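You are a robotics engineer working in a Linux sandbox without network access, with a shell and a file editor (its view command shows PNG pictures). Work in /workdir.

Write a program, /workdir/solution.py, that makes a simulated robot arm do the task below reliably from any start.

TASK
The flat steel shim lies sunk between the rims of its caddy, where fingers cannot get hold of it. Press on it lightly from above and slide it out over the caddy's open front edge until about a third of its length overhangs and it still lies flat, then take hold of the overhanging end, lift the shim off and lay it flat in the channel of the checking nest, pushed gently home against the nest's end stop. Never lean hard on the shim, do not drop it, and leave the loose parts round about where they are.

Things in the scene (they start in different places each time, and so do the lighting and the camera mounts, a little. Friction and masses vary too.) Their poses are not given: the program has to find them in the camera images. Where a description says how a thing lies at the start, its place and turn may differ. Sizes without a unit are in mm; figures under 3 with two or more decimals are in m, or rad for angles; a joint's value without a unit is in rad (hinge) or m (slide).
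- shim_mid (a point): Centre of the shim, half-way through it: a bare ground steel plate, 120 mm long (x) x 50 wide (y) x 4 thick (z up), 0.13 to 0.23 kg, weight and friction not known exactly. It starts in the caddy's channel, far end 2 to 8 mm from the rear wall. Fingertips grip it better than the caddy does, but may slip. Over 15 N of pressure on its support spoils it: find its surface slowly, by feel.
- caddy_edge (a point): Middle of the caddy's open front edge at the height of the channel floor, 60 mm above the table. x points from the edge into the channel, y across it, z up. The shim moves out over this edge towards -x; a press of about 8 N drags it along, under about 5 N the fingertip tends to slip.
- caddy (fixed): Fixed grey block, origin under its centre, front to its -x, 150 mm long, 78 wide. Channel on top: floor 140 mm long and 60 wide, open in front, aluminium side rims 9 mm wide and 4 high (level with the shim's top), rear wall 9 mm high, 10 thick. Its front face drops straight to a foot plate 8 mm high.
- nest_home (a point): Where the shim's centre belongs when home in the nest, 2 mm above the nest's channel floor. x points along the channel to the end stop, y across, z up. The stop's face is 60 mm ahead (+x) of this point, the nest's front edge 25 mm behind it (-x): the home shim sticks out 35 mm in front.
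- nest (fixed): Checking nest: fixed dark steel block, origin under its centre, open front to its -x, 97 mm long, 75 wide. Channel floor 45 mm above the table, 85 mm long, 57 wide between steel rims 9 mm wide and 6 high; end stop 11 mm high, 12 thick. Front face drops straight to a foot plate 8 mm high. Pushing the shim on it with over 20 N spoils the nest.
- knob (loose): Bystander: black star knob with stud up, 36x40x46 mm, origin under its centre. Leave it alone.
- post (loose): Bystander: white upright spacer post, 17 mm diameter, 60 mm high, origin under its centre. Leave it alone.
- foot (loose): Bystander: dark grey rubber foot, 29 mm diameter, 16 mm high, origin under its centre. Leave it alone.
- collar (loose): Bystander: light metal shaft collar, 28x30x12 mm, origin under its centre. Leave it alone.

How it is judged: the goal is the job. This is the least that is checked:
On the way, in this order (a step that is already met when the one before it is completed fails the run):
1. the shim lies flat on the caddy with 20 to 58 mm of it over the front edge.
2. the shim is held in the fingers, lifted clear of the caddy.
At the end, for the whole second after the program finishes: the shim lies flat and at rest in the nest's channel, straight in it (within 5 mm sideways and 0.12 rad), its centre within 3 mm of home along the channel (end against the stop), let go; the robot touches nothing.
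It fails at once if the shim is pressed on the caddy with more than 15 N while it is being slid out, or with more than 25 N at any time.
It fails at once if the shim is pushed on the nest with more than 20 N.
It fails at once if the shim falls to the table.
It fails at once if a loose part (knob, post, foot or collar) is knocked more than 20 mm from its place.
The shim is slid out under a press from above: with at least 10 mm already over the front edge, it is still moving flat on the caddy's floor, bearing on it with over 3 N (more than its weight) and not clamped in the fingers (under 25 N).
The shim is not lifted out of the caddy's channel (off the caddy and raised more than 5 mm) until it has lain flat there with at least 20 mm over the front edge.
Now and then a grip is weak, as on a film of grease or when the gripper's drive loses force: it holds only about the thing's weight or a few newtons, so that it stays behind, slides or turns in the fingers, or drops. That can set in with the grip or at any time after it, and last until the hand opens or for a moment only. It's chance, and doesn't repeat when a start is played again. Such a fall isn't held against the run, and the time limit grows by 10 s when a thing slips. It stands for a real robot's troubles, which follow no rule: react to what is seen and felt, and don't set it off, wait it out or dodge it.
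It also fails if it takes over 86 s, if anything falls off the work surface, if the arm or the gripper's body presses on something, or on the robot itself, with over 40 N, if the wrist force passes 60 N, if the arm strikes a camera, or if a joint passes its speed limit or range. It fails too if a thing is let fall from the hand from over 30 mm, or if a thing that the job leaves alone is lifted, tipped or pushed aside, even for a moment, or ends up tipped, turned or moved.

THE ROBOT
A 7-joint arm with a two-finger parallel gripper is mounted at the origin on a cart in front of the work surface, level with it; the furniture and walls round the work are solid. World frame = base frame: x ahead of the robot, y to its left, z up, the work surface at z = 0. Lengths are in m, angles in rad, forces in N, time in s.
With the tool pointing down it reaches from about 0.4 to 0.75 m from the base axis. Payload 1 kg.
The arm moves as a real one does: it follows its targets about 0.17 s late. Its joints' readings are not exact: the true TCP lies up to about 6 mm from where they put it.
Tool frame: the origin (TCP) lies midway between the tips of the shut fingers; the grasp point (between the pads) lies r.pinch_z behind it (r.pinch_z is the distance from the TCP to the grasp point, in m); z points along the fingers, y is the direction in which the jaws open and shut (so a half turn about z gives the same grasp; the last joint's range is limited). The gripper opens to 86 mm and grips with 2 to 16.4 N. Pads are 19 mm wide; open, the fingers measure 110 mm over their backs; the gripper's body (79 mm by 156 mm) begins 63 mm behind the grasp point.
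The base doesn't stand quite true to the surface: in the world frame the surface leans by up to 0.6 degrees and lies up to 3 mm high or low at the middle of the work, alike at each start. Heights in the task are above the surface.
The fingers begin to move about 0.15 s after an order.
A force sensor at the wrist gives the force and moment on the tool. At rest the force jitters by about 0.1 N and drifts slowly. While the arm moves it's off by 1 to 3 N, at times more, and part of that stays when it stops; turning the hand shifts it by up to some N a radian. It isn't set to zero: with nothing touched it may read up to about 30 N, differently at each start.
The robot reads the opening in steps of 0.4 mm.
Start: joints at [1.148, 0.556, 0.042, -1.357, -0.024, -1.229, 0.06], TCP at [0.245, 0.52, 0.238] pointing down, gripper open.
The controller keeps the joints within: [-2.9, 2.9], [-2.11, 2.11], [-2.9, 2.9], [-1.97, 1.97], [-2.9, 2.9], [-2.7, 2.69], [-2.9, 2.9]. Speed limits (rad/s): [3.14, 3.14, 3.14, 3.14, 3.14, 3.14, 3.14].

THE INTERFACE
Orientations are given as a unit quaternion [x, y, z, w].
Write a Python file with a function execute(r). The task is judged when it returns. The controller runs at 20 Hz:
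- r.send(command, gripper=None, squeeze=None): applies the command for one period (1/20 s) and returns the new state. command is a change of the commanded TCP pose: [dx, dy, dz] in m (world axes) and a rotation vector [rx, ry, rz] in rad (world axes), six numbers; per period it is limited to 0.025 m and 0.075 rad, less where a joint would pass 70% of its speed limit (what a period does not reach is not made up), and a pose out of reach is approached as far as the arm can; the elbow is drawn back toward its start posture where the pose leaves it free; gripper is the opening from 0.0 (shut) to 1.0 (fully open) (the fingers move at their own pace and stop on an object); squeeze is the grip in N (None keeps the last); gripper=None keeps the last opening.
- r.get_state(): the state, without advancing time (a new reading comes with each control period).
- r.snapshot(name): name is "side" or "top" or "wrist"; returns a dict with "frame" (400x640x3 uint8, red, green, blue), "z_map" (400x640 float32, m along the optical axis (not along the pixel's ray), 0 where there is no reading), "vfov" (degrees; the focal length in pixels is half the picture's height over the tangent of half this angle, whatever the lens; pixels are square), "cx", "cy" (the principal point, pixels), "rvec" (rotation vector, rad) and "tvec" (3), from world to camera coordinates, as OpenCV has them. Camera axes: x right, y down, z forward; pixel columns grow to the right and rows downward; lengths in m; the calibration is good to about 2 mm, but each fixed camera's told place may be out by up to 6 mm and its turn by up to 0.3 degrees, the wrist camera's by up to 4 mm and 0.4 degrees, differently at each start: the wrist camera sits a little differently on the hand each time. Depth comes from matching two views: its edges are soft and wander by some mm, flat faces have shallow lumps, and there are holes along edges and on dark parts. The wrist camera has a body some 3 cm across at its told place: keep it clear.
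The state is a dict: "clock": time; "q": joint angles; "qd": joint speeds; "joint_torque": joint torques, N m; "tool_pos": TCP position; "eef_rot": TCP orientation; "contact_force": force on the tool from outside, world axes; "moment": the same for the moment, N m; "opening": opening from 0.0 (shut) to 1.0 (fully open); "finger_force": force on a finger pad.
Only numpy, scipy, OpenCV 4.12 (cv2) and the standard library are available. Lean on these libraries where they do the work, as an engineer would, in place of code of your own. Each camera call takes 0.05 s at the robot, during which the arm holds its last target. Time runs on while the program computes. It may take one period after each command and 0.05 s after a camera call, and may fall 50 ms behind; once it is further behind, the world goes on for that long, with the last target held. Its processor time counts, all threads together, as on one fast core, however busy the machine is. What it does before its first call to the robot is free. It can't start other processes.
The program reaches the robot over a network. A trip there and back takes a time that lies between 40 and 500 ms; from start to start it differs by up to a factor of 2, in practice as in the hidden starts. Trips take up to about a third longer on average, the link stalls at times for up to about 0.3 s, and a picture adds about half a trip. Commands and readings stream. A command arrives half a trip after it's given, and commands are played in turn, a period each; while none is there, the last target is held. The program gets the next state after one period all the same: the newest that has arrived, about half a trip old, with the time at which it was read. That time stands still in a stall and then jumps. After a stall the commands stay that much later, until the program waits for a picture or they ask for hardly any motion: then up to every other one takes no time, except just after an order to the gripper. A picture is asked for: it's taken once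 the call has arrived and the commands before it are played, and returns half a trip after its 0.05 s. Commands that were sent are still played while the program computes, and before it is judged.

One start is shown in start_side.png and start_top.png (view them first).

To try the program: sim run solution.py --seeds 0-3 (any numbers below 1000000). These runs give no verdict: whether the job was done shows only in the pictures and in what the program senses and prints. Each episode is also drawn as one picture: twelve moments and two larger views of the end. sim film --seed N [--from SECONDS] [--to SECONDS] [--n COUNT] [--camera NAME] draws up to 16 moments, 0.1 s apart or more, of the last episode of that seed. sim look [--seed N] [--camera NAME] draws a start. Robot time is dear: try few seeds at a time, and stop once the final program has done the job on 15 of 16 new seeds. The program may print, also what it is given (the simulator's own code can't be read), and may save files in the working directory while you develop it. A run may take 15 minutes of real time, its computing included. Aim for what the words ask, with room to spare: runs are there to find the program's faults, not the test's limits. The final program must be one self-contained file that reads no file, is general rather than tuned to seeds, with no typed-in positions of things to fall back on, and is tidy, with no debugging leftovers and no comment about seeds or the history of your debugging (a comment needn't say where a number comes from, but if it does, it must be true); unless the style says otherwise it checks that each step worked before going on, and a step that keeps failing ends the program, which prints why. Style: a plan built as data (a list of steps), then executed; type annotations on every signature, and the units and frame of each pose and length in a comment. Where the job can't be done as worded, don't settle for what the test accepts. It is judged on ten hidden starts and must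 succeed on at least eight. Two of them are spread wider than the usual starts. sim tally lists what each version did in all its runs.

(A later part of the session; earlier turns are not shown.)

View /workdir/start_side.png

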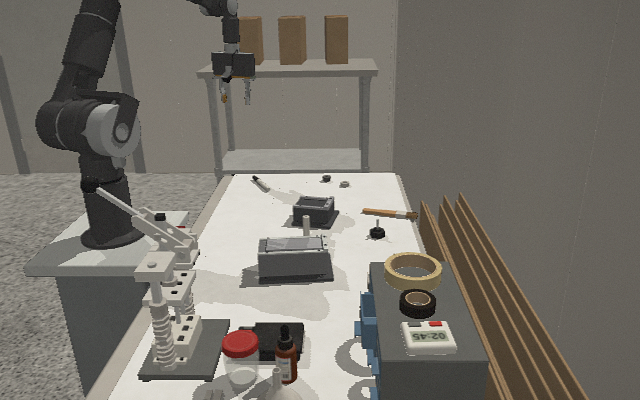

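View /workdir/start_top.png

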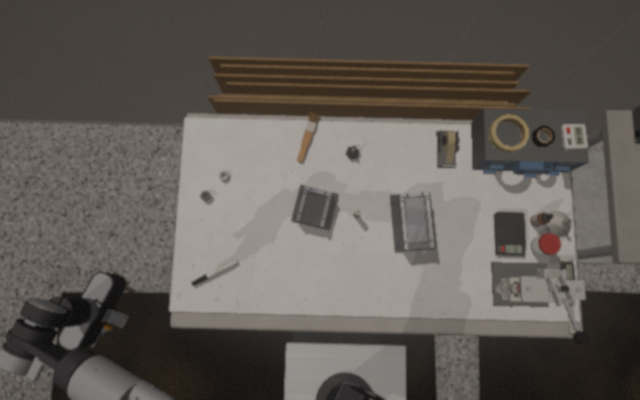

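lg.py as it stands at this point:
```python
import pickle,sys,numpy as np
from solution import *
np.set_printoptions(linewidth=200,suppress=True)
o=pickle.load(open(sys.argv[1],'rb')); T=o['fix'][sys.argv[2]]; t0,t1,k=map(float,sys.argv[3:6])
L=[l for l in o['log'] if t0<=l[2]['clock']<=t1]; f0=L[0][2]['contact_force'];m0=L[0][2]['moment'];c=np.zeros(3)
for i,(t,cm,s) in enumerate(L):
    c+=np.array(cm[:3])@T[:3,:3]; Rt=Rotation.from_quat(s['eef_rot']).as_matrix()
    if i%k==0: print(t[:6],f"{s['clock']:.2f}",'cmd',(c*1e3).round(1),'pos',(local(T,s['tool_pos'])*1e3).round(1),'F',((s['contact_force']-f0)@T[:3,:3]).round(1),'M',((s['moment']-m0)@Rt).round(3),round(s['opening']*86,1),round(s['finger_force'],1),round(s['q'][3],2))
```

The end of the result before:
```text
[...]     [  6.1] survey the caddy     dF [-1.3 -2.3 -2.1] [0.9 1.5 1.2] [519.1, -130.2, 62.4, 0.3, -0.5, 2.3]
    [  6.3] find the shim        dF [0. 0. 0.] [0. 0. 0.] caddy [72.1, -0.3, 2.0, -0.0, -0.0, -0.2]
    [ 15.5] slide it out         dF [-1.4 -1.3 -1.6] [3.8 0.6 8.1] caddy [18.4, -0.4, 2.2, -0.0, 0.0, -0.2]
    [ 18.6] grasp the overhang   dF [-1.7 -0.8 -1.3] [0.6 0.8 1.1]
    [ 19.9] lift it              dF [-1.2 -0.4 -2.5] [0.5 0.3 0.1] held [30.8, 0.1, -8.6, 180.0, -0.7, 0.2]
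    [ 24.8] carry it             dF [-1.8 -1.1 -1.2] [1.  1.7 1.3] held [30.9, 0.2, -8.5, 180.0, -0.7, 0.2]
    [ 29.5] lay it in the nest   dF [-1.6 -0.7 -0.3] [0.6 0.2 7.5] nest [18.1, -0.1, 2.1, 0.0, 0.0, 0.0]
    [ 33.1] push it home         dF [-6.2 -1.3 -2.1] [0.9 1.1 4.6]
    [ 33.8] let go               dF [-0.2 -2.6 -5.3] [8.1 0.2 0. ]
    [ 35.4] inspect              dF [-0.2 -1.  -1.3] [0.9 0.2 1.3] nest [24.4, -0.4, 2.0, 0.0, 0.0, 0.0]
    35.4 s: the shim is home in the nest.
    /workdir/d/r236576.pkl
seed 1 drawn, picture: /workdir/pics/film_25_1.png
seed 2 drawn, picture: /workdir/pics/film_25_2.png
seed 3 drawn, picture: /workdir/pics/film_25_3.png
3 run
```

View /workdir/pics/film_25_2.png

```bash
cd /workdir; python3 lg.py d/r236588.pkl nest 32 37.5 3; echo; python3 lg.py d/r236615.pkl nest 31.8 36.2 2;echo; python3 lg.py d/r236576.pkl nest 27.5 29.6 2; echo;python3 lg.py d/r236588.pkl caddy 8.5 16.5 5
```

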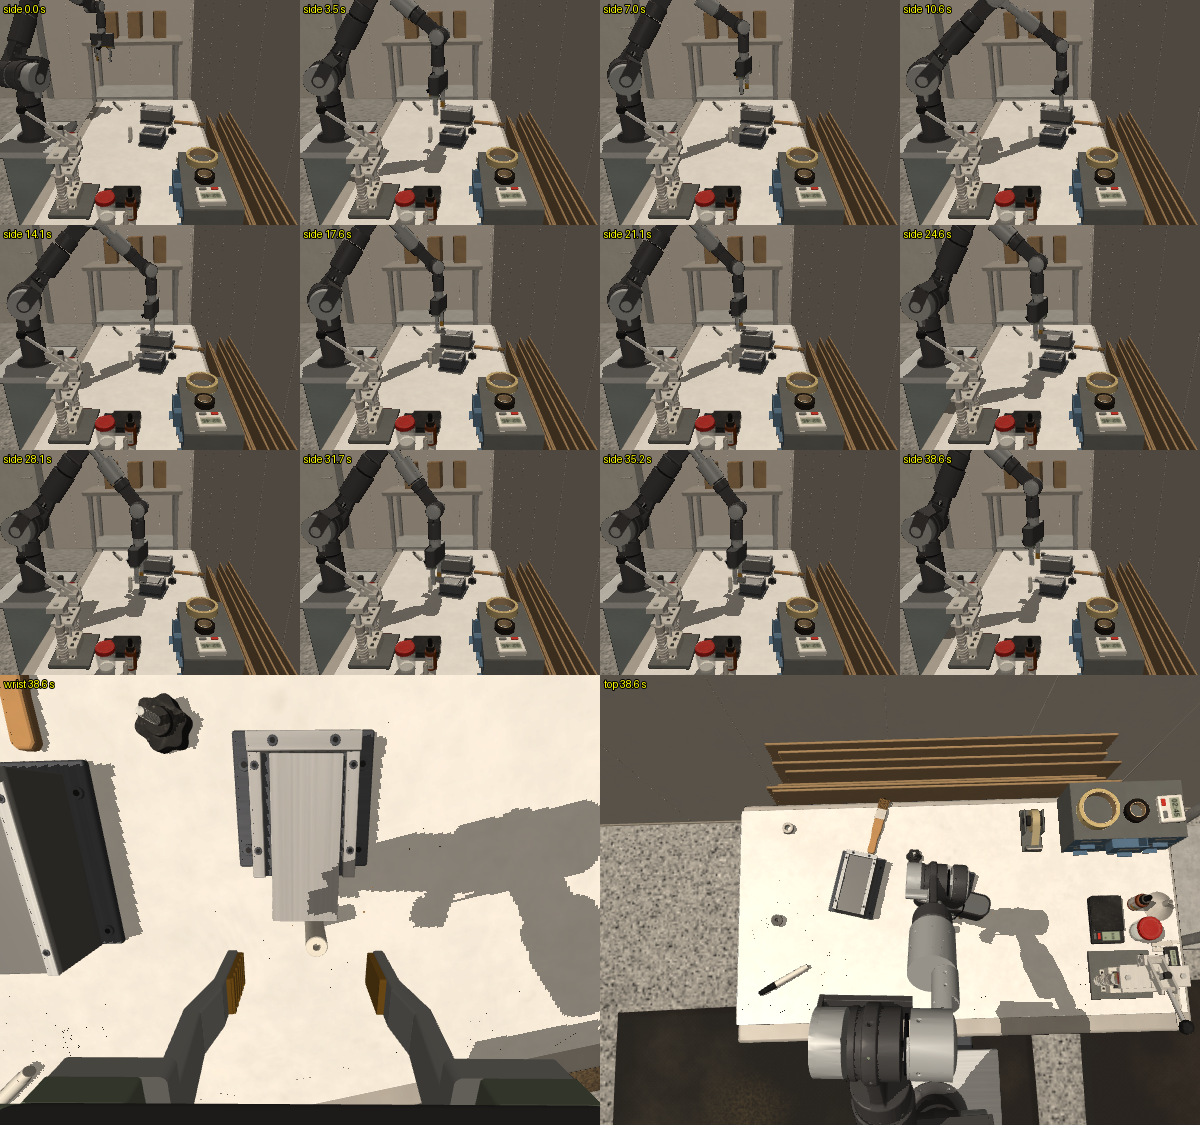

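```text
lay it 32.00 cmd [0. 0. 0.] pos [-13.5   0.2  -7.7] F [0. 0. 0.] M [0. 0. 0.] 49.8 16.4 -1.89
lay it 32.15 cmd [0. 0. 0.] pos [-13.8   0.6  -7.7] F [-0.4  0.3  0.8] M [ 0.071 -0.098 -0.019] 60.6 0.0 -1.89
lay it 32.31 cmd [0. 0. 0.] pos [-13.8   0.5  -7.7] F [-0.3  0.3  1. ] M [ 0.067 -0.097 -0.036] 63.9 0.0 -1.89
lay it 32.45 cmd [0. 0. 0.] pos [-13.8   0.5  -7.7] F [-0.4  0.3  0.9] M [ 0.061 -0.082 -0.022] 63.9 0.0 -1.89
push i 32.77 cmd [-0.3  0.   0. ] pos [-14.    0.   -8.1] F [-0.7  0.3  1. ] M [ 0.057 -0.104 -0.026] 63.9 0.0 -1.89
push i 32.92 cmd [-4.5  0.   0.1] pos [-14.    0.1  -8.1] F [-0.3  0.2  1.1] M [ 0.069 -0.096 -0.025] 63.9 0.0 -1.89
push i 33.08 cmd [-9.7 -0.   0.2] pos [-16.2  -0.5  -8.6] F [-0.4 -0.1  1. ] M [ 0.068 -0.084 -0.02 ] 63.9 0.0 -1.89
push i 33.23 cmd [-11.   -0.    0.2] pos [-20.7  -2.2  -9.2] F [-0.   0.   1.5] M [ 0.064 -0.084 -0.026] 63.9 0.0 -1.89
push i 33.38 cmd [-11.   -0.    0.2] pos [-24.3  -1.8  -9.9] F [-0.3 -0.   0.4] M [ 0.063 -0.088 -0.019] 63.9 0.0 -1.9
push i 33.52 cmd [-11.   -0.    0.2] pos [-24.8  -0.6  -8.8] F [-0.5  0.5  0.8] M [ 0.057 -0.069 -0.024] 63.9 0.0 -1.9
push i 33.67 cmd [-11.   -0.    0.2] pos [-24.9   0.1  -8.1] F [-0.1  0.4  0.9] M [ 0.063 -0.082 -0.023] 63.9 0.0 -1.9
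push i 33.83 cmd [-11.   -0.    0.2] pos [-24.9   0.3  -7.8] F [-0.   0.3  0.7] M [ 0.063 -0.077 -0.034] 63.9 0.0 -1.9
push i 33.98 cmd [-11.   -0.    0.2] pos [-24.8   0.3  -7.7] F [-0.1 -0.   0.6] M [ 0.058 -0.082 -0.024] 62.8 0.0 -1.9
push i 34.12 cmd [-11.   -0.    0.2] pos [-24.9   0.3  -7.7] F [-0.2  0.1  0.7] M [ 0.071 -0.095 -0.021] 50.2 8.0 -1.9
push i 34.27 cmd [-11.   -0.    0.2] pos [-24.9   0.3  -7.7] F [-0.2  0.1  0.7] M [ 0.037 -0.082 -0.02 ] 50.2 8.0 -1.9
push i 34.43 cmd [-11.   -0.    0.2] pos [-24.9   0.3  -7.7] F [0.  0.  0.5] M [ 0.051 -0.056 -0.01 ] 50.2 8.0 -1.9
push i 34.58 cmd [-10.5  -0.    0.2] pos [-24.9   0.3  -7.7] F [ 0.  -0.1  0.7] M [ 0.021 -0.03  -0.005] 50.2 8.0 -1.9
push i 34.73 cmd [-9.7 -0.   0.2] pos [-24.9   0.3  -7.7] F [ 0.2 -0.1  0.2] M [ 0.032  0.011 -0.017] 50.2 8.0 -1.9
push i 34.88 cmd [-9.  -0.   0.2] pos [-25.2   0.2  -7.7] F [ 0.6 -0.  -0.1] M [ 0.076  0.03  -0.029] 50.2 8.0 -1.9
push i 35.03 cmd [-8.2 -0.   0.2] pos [-25.6   0.1  -7.7] F [ 0.3  0.  -0.2] M [ 0.105  0.027 -0.035] 50.2 8.0 -1.9
push i 35.18 cmd [-7.5 -0.   0.2] pos [-25.3   0.2  -7.3] F [-0.7 -0.2 -0.5] M [ 0.047 -0.141 -0.023] 50.2 8.0 -1.89
push i 35.33 cmd [-6.7 -0.   0.2] pos [-22.7   0.7  -6.6] F [-0.1  0.  -0.5] M [ 0.043 -0.115 -0.008] 50.2 8.0 -1.89
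push i 35.48 cmd [-6.  -0.   0.2] pos [-21.1   0.8  -6.2] F [-0.5  0.2  0. ] M [ 0.047 -0.116 -0.015] 50.2 8.0 -1.89
push i 35.62 cmd [-5.2 -0.   0.2] pos [-20.5   0.7  -7. ] F [-0.7 -0.1 -0.3] M [ 0.056 -0.13  -0.022] 50.2 8.0 -1.89
push i 35.77 cmd [-4.5 -0.   0.2] pos [-20.2   0.6  -7.5] F [-1.4  0.4  0.3] M [ 0.123 -0.269 -0.019] 50.2 8.0 -1.88
push i 35.92 cmd [-3.7 -0.   0.2] pos [-20.1   0.6  -7.5] F [-2.8  0.9  2.3] M [ 0.169 -0.525 -0.014] 50.2 8.0 -1.88
push i 36.08 cmd [-3.7 -0.   0.2] pos [-19.2   0.6  -7.8] F [-2.8  1.   1.6] M [ 0.201 -0.567 -0.019] 50.2 8.0 -1.88
let go 36.23 cmd [-3.7 -0.   0.2] pos [-18.8   0.6  -7.9] F [-3.4  1.1  1.4] M [ 0.252 -0.648 -0.013] 49.8 16.4 -1.88
let go 36.38 cmd [-3.7 -0.   0.2] pos [-15.1   0.4  -7.2] F [1.  0.3 1.2] M [ 0.109 -0.018 -0.028] 58.5 0.0 -1.88
let go 36.52 cmd [-3.7 -0.   0.2] pos [-15.5   0.6  -7.3] F [-0.2  0.5  0.5] M [ 0.075 -0.096 -0.033] 63.9 0.0 -1.88
let go 36.68 cmd [-3.7 -0.   0.2] pos [-15.5   0.4  -7.3] F [-0.3  0.   1. ] M [ 0.065 -0.099 -0.024] 63.9 0.0 -1.88
inspec 36.83 cmd [-3.7 -0.   1.3] pos [-15.4   0.1  -7.3] F [-0.2 -0.2  0.5] M [ 0.044 -0.082 -0.027] 63.9 0.0 -1.88
inspec 36.98 cmd [-3.6  0.1 16.2] pos [-15.5   0.1  -7.3] F [-0.1  0.   1. ] M [ 0.067 -0.061 -0.024] 63.9 0.0 -1.88
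inspec 37.12 cmd [-3.5  0.3 34.4] pos [-19.3  -1.2  -2.9] F [-0.6 -0.3 -0.8] M [ 0.051 -0.108 -0.031] 63.9 0.0 -1.87
inspec 37.28 cmd [-3.7  0.3 40. ] pos [-17.1   0.9  16.8] F [-0.3  0.6  1.1] M [ 0.069 -0.083 -0.019] 63.9 0.0 -1.86
inspec 37.43 cmd [-6.8  0.2 54.7] pos [-16.6   0.7  28.8] F [0.4 0.6 1.4] M [ 0.067 -0.066 -0.028] 63.9 0.0 -1.86

push i 31.81 cmd [0. 0. 0.] pos [-27.    0.4  -6.6] F [0. 0. 0.] M [0. 0. 0.] 63.9 0.0 -1.87
push i 31.91 cmd [0. 0. 0.] pos [-27.1   0.4  -6.5] F [-0.2  0.2 -0.2] M [0.011 0.012 0.004] 63.9 0.0 -1.87
push i 32.01 cmd [0. 0. 0.] pos [-27.1   0.3  -6.5] F [-0.1  0.1 -0.1] M [0.01  0.006 0.007] 55.2 0.0 -1.87
push i 32.11 cmd [0. 0. 0.] pos [-27.1   0.3  -6.5] F [-0.  -0.  -0.2] M [-0.018  0.009  0.001] 50.2 8.0 -1.87
push i 32.21 cmd [0. 0. 0.] pos [-27.1   0.3  -6.5] F [-0.1  0.1 -0.4] M [-0.015  0.013  0.001] 50.2 8.0 -1.87
push i 32.31 cmd [0. 0. 0.] pos [-27.1   0.3  -6.5] F [-0.1  0.2 -0.4] M [-0.005  0.014  0.   ] 50.2 8.0 -1.87
push i 32.41 cmd [0. 0. 0.] pos [-27.1   0.3  -6.5] F [-0.1  0.  -0.5] M [-0.02   0.02  -0.001] 50.2 8.0 -1.87
push i 32.48 cmd [ 0.2 -0.   0. ] pos [-27.1   0.3  -6.5] F [-0.   0.2 -0.4] M [-0.012  0.024  0.002] 50.2 8.0 -1.87
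push i 32.61 cmd [ 0.7 -0.   0. ] pos [-27.1   0.2  -6.5] F [-0.1  0.1 -0.5] M [-0.011  0.028  0.002] 50.2 8.0 -1.87
push i 32.71 cmd [ 1.2 -0.   0. ] pos [-27.1   0.3  -6.5] F [-0.1  0.1 -0.5] M [-0.012  0.017  0.006] 50.2 8.0 -1.87
push i 32.81 cmd [ 1.7 -0.   0. ] pos [-27.1   0.3  -6.5] F [-0.1  0.1 -0.7] M [-0.017  0.019  0.003] 50.2 8.0 -1.87
push i 32.91 cmd [ 2.2 -0.   0. ] pos [-27.1   0.3  -6.5] F [-0.1  0.  -0.6] M [-0.014  0.028  0.002] 50.2 8.0 -1.87
push i 33.01 cmd [ 2.7 -0.   0. ] pos [-27.1   0.2  -6.5] F [ 0.1 -0.1 -0.7] M [-0.015  0.021 -0.001] 50.2 8.0 -1.87
push i 33.11 cmd [ 3.2 -0.   0. ] pos [-27.4   0.3  -6.4] F [-0.3  0.  -0.9] M [-0.011  0.008  0.009] 50.2 8.0 -1.87
push i 33.21 cmd [ 3.7 -0.   0. ] pos [-26.3   0.6  -5.9] F [ 0.1 -0.2 -1.7] M [-0.008 -0.027  0.001] 50.2 8.0 -1.86
push i 33.31 cmd [ 4.2 -0.   0. ] pos [-24.9   1.1  -5.4] F [-0.3 -0.2 -1.6] M [ 0.005 -0.044  0.004] 50.2 8.0 -1.86
push i 33.41 cmd [ 4.7 -0.   0. ] pos [-23.9   1.3  -4.9] F [-0.4 -0.1 -1.5] M [ 0.004 -0.046 -0.003] 50.2 8.0 -1.86
push i 33.50 cmd [ 5.2 -0.   0. ] pos [-23.1   1.2  -4.7] F [-0.5 -0.1 -0.8] M [ 0.008 -0.033  0.003] 50.2 8.0 -1.86
push i 33.61 cmd [ 5.7 -0.   0. ] pos [-22.6   0.4  -5.4] F [-0.4  0.  -0.7] M [ 0.006 -0.007 -0.022] 50.2 8.0 -1.85
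push i 33.71 cmd [ 6.2 -0.   0. ] pos [-22.1  -0.1  -5.8] F [-0.4 -0.2 -0.4] M [ 0.036 -0.013 -0.011] 50.2 8.0 -1.85
push i 33.81 cmd [ 6.7 -0.   0. ] pos [-21.6  -0.4  -6. ] F [-0.4  0.1 -0.5] M [ 0.036 -0.001 -0.021] 50.2 8.0 -1.85
push i 33.91 cmd [ 7.2 -0.   0. ] pos [-21.1  -0.8  -6.1] F [-0.6 -0.3 -0.4] M [ 0.047 -0.001 -0.023] 50.2 8.0 -1.85
push i 34.01 cmd [ 7.7 -0.   0. ] pos [-20.6  -1.   -6.1] F [-0.4 -0.1 -0.4] M [ 0.043  0.    -0.017] 50.2 8.0 -1.85
push i 34.11 cmd [ 8.2 -0.   0. ] pos [-20.3  -1.   -6.2] F [-0.4 -0.1 -0.1] M [-0.    -0.03  -0.003] 50.2 8.0 -1.85
push i 34.21 cmd [ 8.7 -0.   0. ] pos [-20.3  -0.9  -6.5] F [-0.7 -0.6 -0.5] M [-0.072 -0.089  0.037] 50.2 8.0 -1.84
push i 34.31 cmd [ 9.2 -0.   0. ] pos [-20.3  -0.8  -6.5] F [-1.5 -1.   0.3] M [-0.109 -0.223  0.037] 50.2 8.0 -1.84
push i 34.41 cmd [ 9.7 -0.   0. ] pos [-20.3  -0.8  -6.5] F [-2.5 -1.2  1.3] M [-0.156 -0.372  0.03 ] 50.2 8.0 -1.84
push i 34.47 cmd [10.2 -0.   0. ] pos [-20.2  -0.8  -6.5] F [-2.8 -1.4  1.7] M [-0.171 -0.494  0.032] 50.2 8.0 -1.84
push i 34.61 cmd [10.7 -0.   0. ] pos [-20.2  -0.8  -6.6] F [-4.7 -1.8  3.4] M [-0.243 -0.805  0.026] 50.2 8.0 -1.84
push i 34.71 cmd [11.2 -0.   0. ] pos [-20.2  -0.8  -6.6] F [-5.6 -1.9  4.5] M [-0.289 -0.985  0.036] 50.2 8.0 -1.84
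push i 34.81 cmd [11.7 -0.   0. ] pos [-20.2  -0.8  -6.6] F [-5.8 -1.9  5.1] M [-0.285 -1.061  0.03 ] 50.2 8.0 -1.84
push i 34.91 cmd [12.2 -0.   0. ] pos [-20.1  -0.8  -6.7] F [-6.4 -1.9  5.3] M [-0.289 -1.145  0.034] 50.2 8.0 -1.84
push i 35.01 cmd [12.2 -0.   0. ] pos [-20.   -0.8  -6.7] F [-6.9 -1.7  5.2] M [-0.293 -1.218  0.023] 50.2 8.0 -1.84
let go 35.11 cmd [12.2 -0.   0. ] pos [-20.   -0.8  -6.8] F [-7.3 -1.7  5.9] M [-0.288 -1.278  0.02 ] 50.2 8.0 -1.84
let go 35.21 cmd [12.2 -0.   0. ] pos [-20.   -0.8  -6.8] F [-7.6 -1.6  6.3] M [-0.271 -1.341  0.022] 49.8 16.4 -1.83
let go 35.31 cmd [12.2 -0.   0. ] pos [-15.5   0.2  -6.8] F [ 0.2 -0.9 -0.3] M [-0.035  0.026 -0.037] 53.1 0.0 -1.83
let go 35.40 cmd [12.2 -0.   0. ] pos [-11.9   1.9  -5.6] F [-0.8  0.2  0.6] M [ 0.012 -0.003 -0.004] 62.1 0.0 -1.83
let go 35.51 cmd [12.2 -0.   0. ] pos [-12.    1.4  -6. ] F [-0.5 -0.5 -0.2] M [-0.012  0.003  0.   ] 63.9 0.0 -1.83
let go 35.60 cmd [12.2 -0.   0. ] pos [-11.9   2.   -6. ] F [ 0.2 -0.1 -0.1] M [ 0.023  0.033 -0.001] 63.9 0.0 -1.83
inspec 35.71 cmd [12.3  0.   4.6] pos [-12.2   1.4  -5.8] F [ 0.2 -0.1 -0.1] M [-0.016  0.023 -0.002] 63.9 0.0 -1.83
inspec 35.81 cmd [12.4  0.  16.1] pos [-13.6   1.6  -6. ] F [ 0.2 -0.   0.3] M [ 0.004 -0.003 -0.002] 63.9 0.0 -1.83
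inspec 35.91 cmd [12.5  0.1 29.3] pos [-16.7   0.7  -4.7] F [ 0.2  0.5 -1.4] M [-0.002  0.023 -0.007] 63.9 0.0 -1.83
inspec 36.01 cmd [12.6  0.1 37.8] pos [-18.4   0.8   5.1] F [-0.   0.1  0.2] M [-0.003 -0.003 -0.002] 63.9 0.0 -1.82
inspec 36.11 cmd [12.3  0.1 40.1] pos [-15.7   0.3  18.4] F [-0.9  1.  -0.4] M [0.016 0.024 0.004] 63.9 0.0 -1.82
inspec 36.20 cmd [10.   0.1 48.1] pos [-14.2  -0.8  27.3] F [ 0.3 -0.   0.4] M [-0.014  0.032 -0.004] 63.9 0.0 -1.81

lay it 27.51 cmd [ 0.   0.  -0.2] pos [-13.5   0.1  -3.5] F [0. 0. 0.] M [0. 0. 0.] 49.8 16.4 -1.83
lay it 27.61 cmd [ 0.   0.  -0.5] pos [-13.5   0.   -3.8] F [ 0.3 -0.1 -0. ] M [-0.001 -0.005 -0.001] 49.8 16.4 -1.83
lay it 27.71 cmd [ 0.  -0.  -0.8] pos [-13.5   0.1  -4.1] F [ 0.1 -0.4 -0. ] M [ 0.004 -0.002 -0.005] 49.8 16.4 -1.83
lay it 27.81 cmd [ 0.  -0.  -1.1] pos [-13.5   0.   -4.4] F [ 0.  -0.4 -0. ] M [ 0.    -0.008 -0.002] 49.8 16.4 -1.83
lay it 27.91 cmd [ 0.  -0.  -1.4] pos [-13.5   0.1  -4.7] F [ 0.2 -0.3  0. ] M [ 0.001 -0.011 -0.007] 49.8 16.4 -1.83
lay it 28.01 cmd [-0.  -0.  -1.7] pos [-13.5   0.   -5. ] F [ 0.1 -0.4 -0. ] M [-0.004 -0.005 -0.001] 49.8 16.4 -1.83
lay it 28.11 cmd [-0. -0. -2.] pos [-13.5   0.1  -5.3] F [ 0.1 -0.4  0.1] M [-0.011 -0.01   0.007] 49.8 16.4 -1.83
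lay it 28.21 cmd [-0.  -0.  -2.3] pos [-13.5   0.1  -5.6] F [ 0.  -0.5  0.4] M [0.001 0.004 0.002] 49.8 16.4 -1.83
lay it 28.31 cmd [-0.  -0.  -2.6] pos [-13.5   0.1  -5.8] F [-0.1 -0.2  0.5] M [ 0.005  0.007 -0.001] 49.8 16.4 -1.83
lay it 28.41 cmd [-0.  -0.  -2.9] pos [-13.4   0.1  -6.1] F [-0.1 -0.   0.7] M [ 0.027  0.014 -0.003] 49.8 16.4 -1.83
lay it 28.51 cmd [-0.  -0.  -3.2] pos [-13.1  -0.1  -6.4] F [-0.   0.3  0.9] M [ 0.032  0.022 -0.017] 49.8 16.4 -1.83
lay it 28.61 cmd [-0.  -0.  -3.4] pos [-13.1  -0.   -6.7] F [ 0.3 -0.3  0.9] M [-0.032  0.078  0.029] 49.8 16.4 -1.83
lay it 28.71 cmd [-0.  -0.  -3.6] pos [-13.2  -0.   -6.8] F [-0.2 -0.2  2.7] M [-0.047  0.032  0.023] 49.8 16.4 -1.83
lay it 28.81 cmd [-0.  -0.  -3.6] pos [-13.1  -0.   -6.9] F [-0.7 -0.5  4.7] M [-0.052 -0.068  0.018] 49.8 16.4 -1.83
lay it 28.91 cmd [-0.  -0.  -3.6] pos [-13.1  -0.   -6.9] F [-0.9 -0.5  6.1] M [-0.098 -0.136  0.001] 49.8 16.4 -1.83
lay it 29.01 cmd [-0.  -0.  -3.6] pos [-13.1  -0.   -6.9] F [-1.3 -0.6  7.3] M [-0.115 -0.199  0.002] 49.8 16.4 -1.83
lay it 29.10 cmd [-0.  -0.  -3.6] pos [-12.9   0.5  -8. ] F [0.7 0.4 1.8] M [0.027 0.089 0.004] 58.5 0.0 -1.83
lay it 29.21 cmd [-0.  -0.  -3.6] pos [-13.4   0.3  -8.2] F [-0.2  0.3  2. ] M [ 0.017  0.058 -0.001] 63.5 0.0 -1.83
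lay it 29.31 cmd [-0.  -0.  -3.6] pos [-13.6   0.2  -8.3] F [-0.2  0.1  2.3] M [-0.003  0.048 -0.005] 63.9 0.0 -1.83
lay it 29.54 cmd [-0.  -0.  -3.6] pos [-13.5   0.3  -8.3] F [0.  0.  2.2] M [-0.001  0.052 -0.003] 63.9 0.0 -1.83

slide  8.55 cmd [0. 0. 0.] pos [120.5   1.5  13.1] F [0. 0. 0.] M [0. 0. 0.] 0.4 0.0 -1.17
slide  8.79 cmd [ 0.1 -0.1  0.2] pos [120.7   1.4  13.7] F [ 0.3 -0.  -0.2] M [ 0.006  0.007 -0.006] 0.4 0.0 -1.17
slide  9.04 cmd [ 0.7 -0.6  1.9] pos [121.2   1.2  15.3] F [-0.  -0.3 -0.5] M [ 0.018 -0.002 -0.004] 0.4 0.0 -1.17
slide  9.29 cmd [ 0.7 -0.6  1.9] pos [121.9   0.5  16.9] F [-0.   0.1 -0.1] M [0.013 0.002 0.008] 0.4 0.0 -1.17
slide  9.54 cmd [ 0.7 -0.6  1.9] pos [121.6   0.7  16.7] F [ 0.1 -0.2 -0.2] M [0.008 0.002 0.008] 0.4 0.0 -1.17
slide  9.79 cmd [-2.2 -0.7 -1. ] pos [121.7   0.6  16.7] F [-0.  -0.4  0.2] M [0.01  0.007 0.005] 0.4 0.0 -1.17
slide  10.04 cmd [-6.7 -0.7 -5.5] pos [118.4   0.7  13.3] F [ 0.5 -0.6  0.1] M [-0.004 -0.004 -0.003] 0.4 0.0 -1.19
slide  10.29 cmd [-9.5 -0.7 -6.4] pos [114.8   1.1   9.4] F [ 0.6 -0.7 -0.1] M [ 0.017 -0.007 -0.002] 0.4 0.0 -1.21
slide  10.54 cmd [-13.3  -0.8  -7.1] pos [111.9   1.2   8.5] F [ 0.1 -0.3 -0.3] M [0.006 0.    0.   ] 0.4 0.0 -1.22
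slide  10.79 cmd [-17.   -0.8  -8. ] pos [108.4   1.4   7.7] F [ 0.3 -0.1 -0. ] M [0.006 0.008 0.006] 0.4 0.0 -1.23
slide  11.04 cmd [-20.8  -0.8  -8.7] pos [103.9   0.5   7. ] F [-0.  -0.3 -0. ] M [ 0.012 -0.005 -0.004] 0.4 0.0 -1.25
slide  11.29 cmd [-24.5  -0.9  -9.5] pos [100.1   0.4   6.2] F [ 0.2 -0.3 -0.2] M [0.009 0.002 0.003] 0.4 0.0 -1.26
slide  11.55 cmd [-28.3  -0.9 -10.3] pos [96.2  0.4  5.4] F [ 0.3 -0.4  0.1] M [ 0.007 -0.003  0.   ] 0.4 0.0 -1.28
slide  11.79 cmd [-32.   -0.9 -11.1] pos [92.6  0.3  4.6] F [ 0.3 -0.2 -0.3] M [ 0.02   0.001 -0.003] 0.4 0.0 -1.29
slide  12.04 cmd [-35.8  -1.  -11.9] pos [89.6  0.1  4.4] F [ 1.  -0.5  0.3] M [ 0.012  0.039 -0.002] 0.4 0.0 -1.3
slide  12.29 cmd [-39.5  -1.  -12.5] pos [86.9  0.   4.3] F [ 1.7 -0.4  2.3] M [ 0.009  0.208 -0.006] 0.4 0.7 -1.32
slide  12.54 cmd [-43.3  -1.  -12.8] pos [84.1 -0.2  4.4] F [2.8 0.2 6.1] M [0.071 0.531 0.006] 0.4 2.9 -1.33
slide  12.79 cmd [-47.   -1.1 -12.9] pos [80.6 -0.5  4.4] F [2.8 0.1 6.4] M [0.069 0.569 0.019] 0.4 3.2 -1.34
slide  13.05 cmd [-50.8  -1.1 -13. ] pos [76.9 -0.7  4.3] F [ 3.1 -0.   6.6] M [0.055 0.575 0.017] 0.4 3.2 -1.35
slide  13.29 cmd [-54.5  -1.1 -13.2] pos [73.4 -0.9  4.4] F [3.6 0.2 6.6] M [0.05  0.587 0.005] 0.4 3.3 -1.37
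slide  13.54 cmd [-58.3  -1.2 -13.3] pos [69.8 -1.   4.4] F [ 3.4 -0.   6.8] M [0.048 0.598 0.011] 0.4 3.4 -1.38
slide  13.79 cmd [-62.   -1.2 -13.4] pos [66.2 -1.1  4.4] F [ 3.7 -0.1  6.5] M [0.055 0.604 0.008] 0.4 3.5 -1.39
slide  14.05 cmd [-65.8  -1.2 -13.5] pos [62.5 -1.2  4.4] F [ 3.6 -0.2  7.1] M [0.049 0.621 0.013] 0.4 3.6 -1.4
slide  14.29 cmd [-69.5  -1.3 -13.5] pos [59.  -1.3  4.4] F [3.6 0.2 7.4] M [0.049 0.631 0.009] 0.4 3.7 -1.41
slide  14.54 cmd [-73.3  -1.3 -13.6] pos [55.3 -1.4  4.4] F [3.6 0.2 7.2] M [0.055 0.637 0.006] 0.4 3.7 -1.42
slide  14.79 cmd [-77.   -1.3 -13.7] pos [51.7 -1.5  4.4] F [ 3.8 -0.4  7.3] M [0.043 0.639 0.008] 0.4 3.8 -1.44
slide  15.05 cmd [-80.8  -1.4 -13.7] pos [47.9 -1.5  4.4] F [3.5 0.  7.4] M [0.051 0.642 0.01 ] 0.4 3.8 -1.45
slide  15.29 cmd [-84.5  -1.4 -13.7] pos [44.4 -1.6  4.5] F [ 3.5 -0.   7.2] M [0.047 0.644 0.013] 0.4 3.8 -1.46
slide  15.53 cmd [-88.3  -1.4 -13.8] pos [40.8 -1.7  4.5] F [ 3.7 -0.1  7.4] M [0.048 0.652 0.013] 0.4 3.9 -1.47
slide  15.79 cmd [-89.7  -1.4  -6. ] pos [37.2 -1.8  4.5] F [ 3.7 -0.1  7.1] M [0.032 0.654 0.004] 0.4 3.8 -1.48
slide  16.04 cmd [-89.6  -1.4   6.2] pos [28.3  0.4  7.3] F [-0.4 -0.5 -1.3] M [ 0.01  -0.016 -0.001] 0.4 0.0 -1.49
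slide  16.29 cmd [-107.    -2.1   24.8] pos [28.5  0.3 19.7] F [ 0.4 -0.2 -0.3] M [-0.01  0.01  0.  ] 4.3 0.0 -1.48
```

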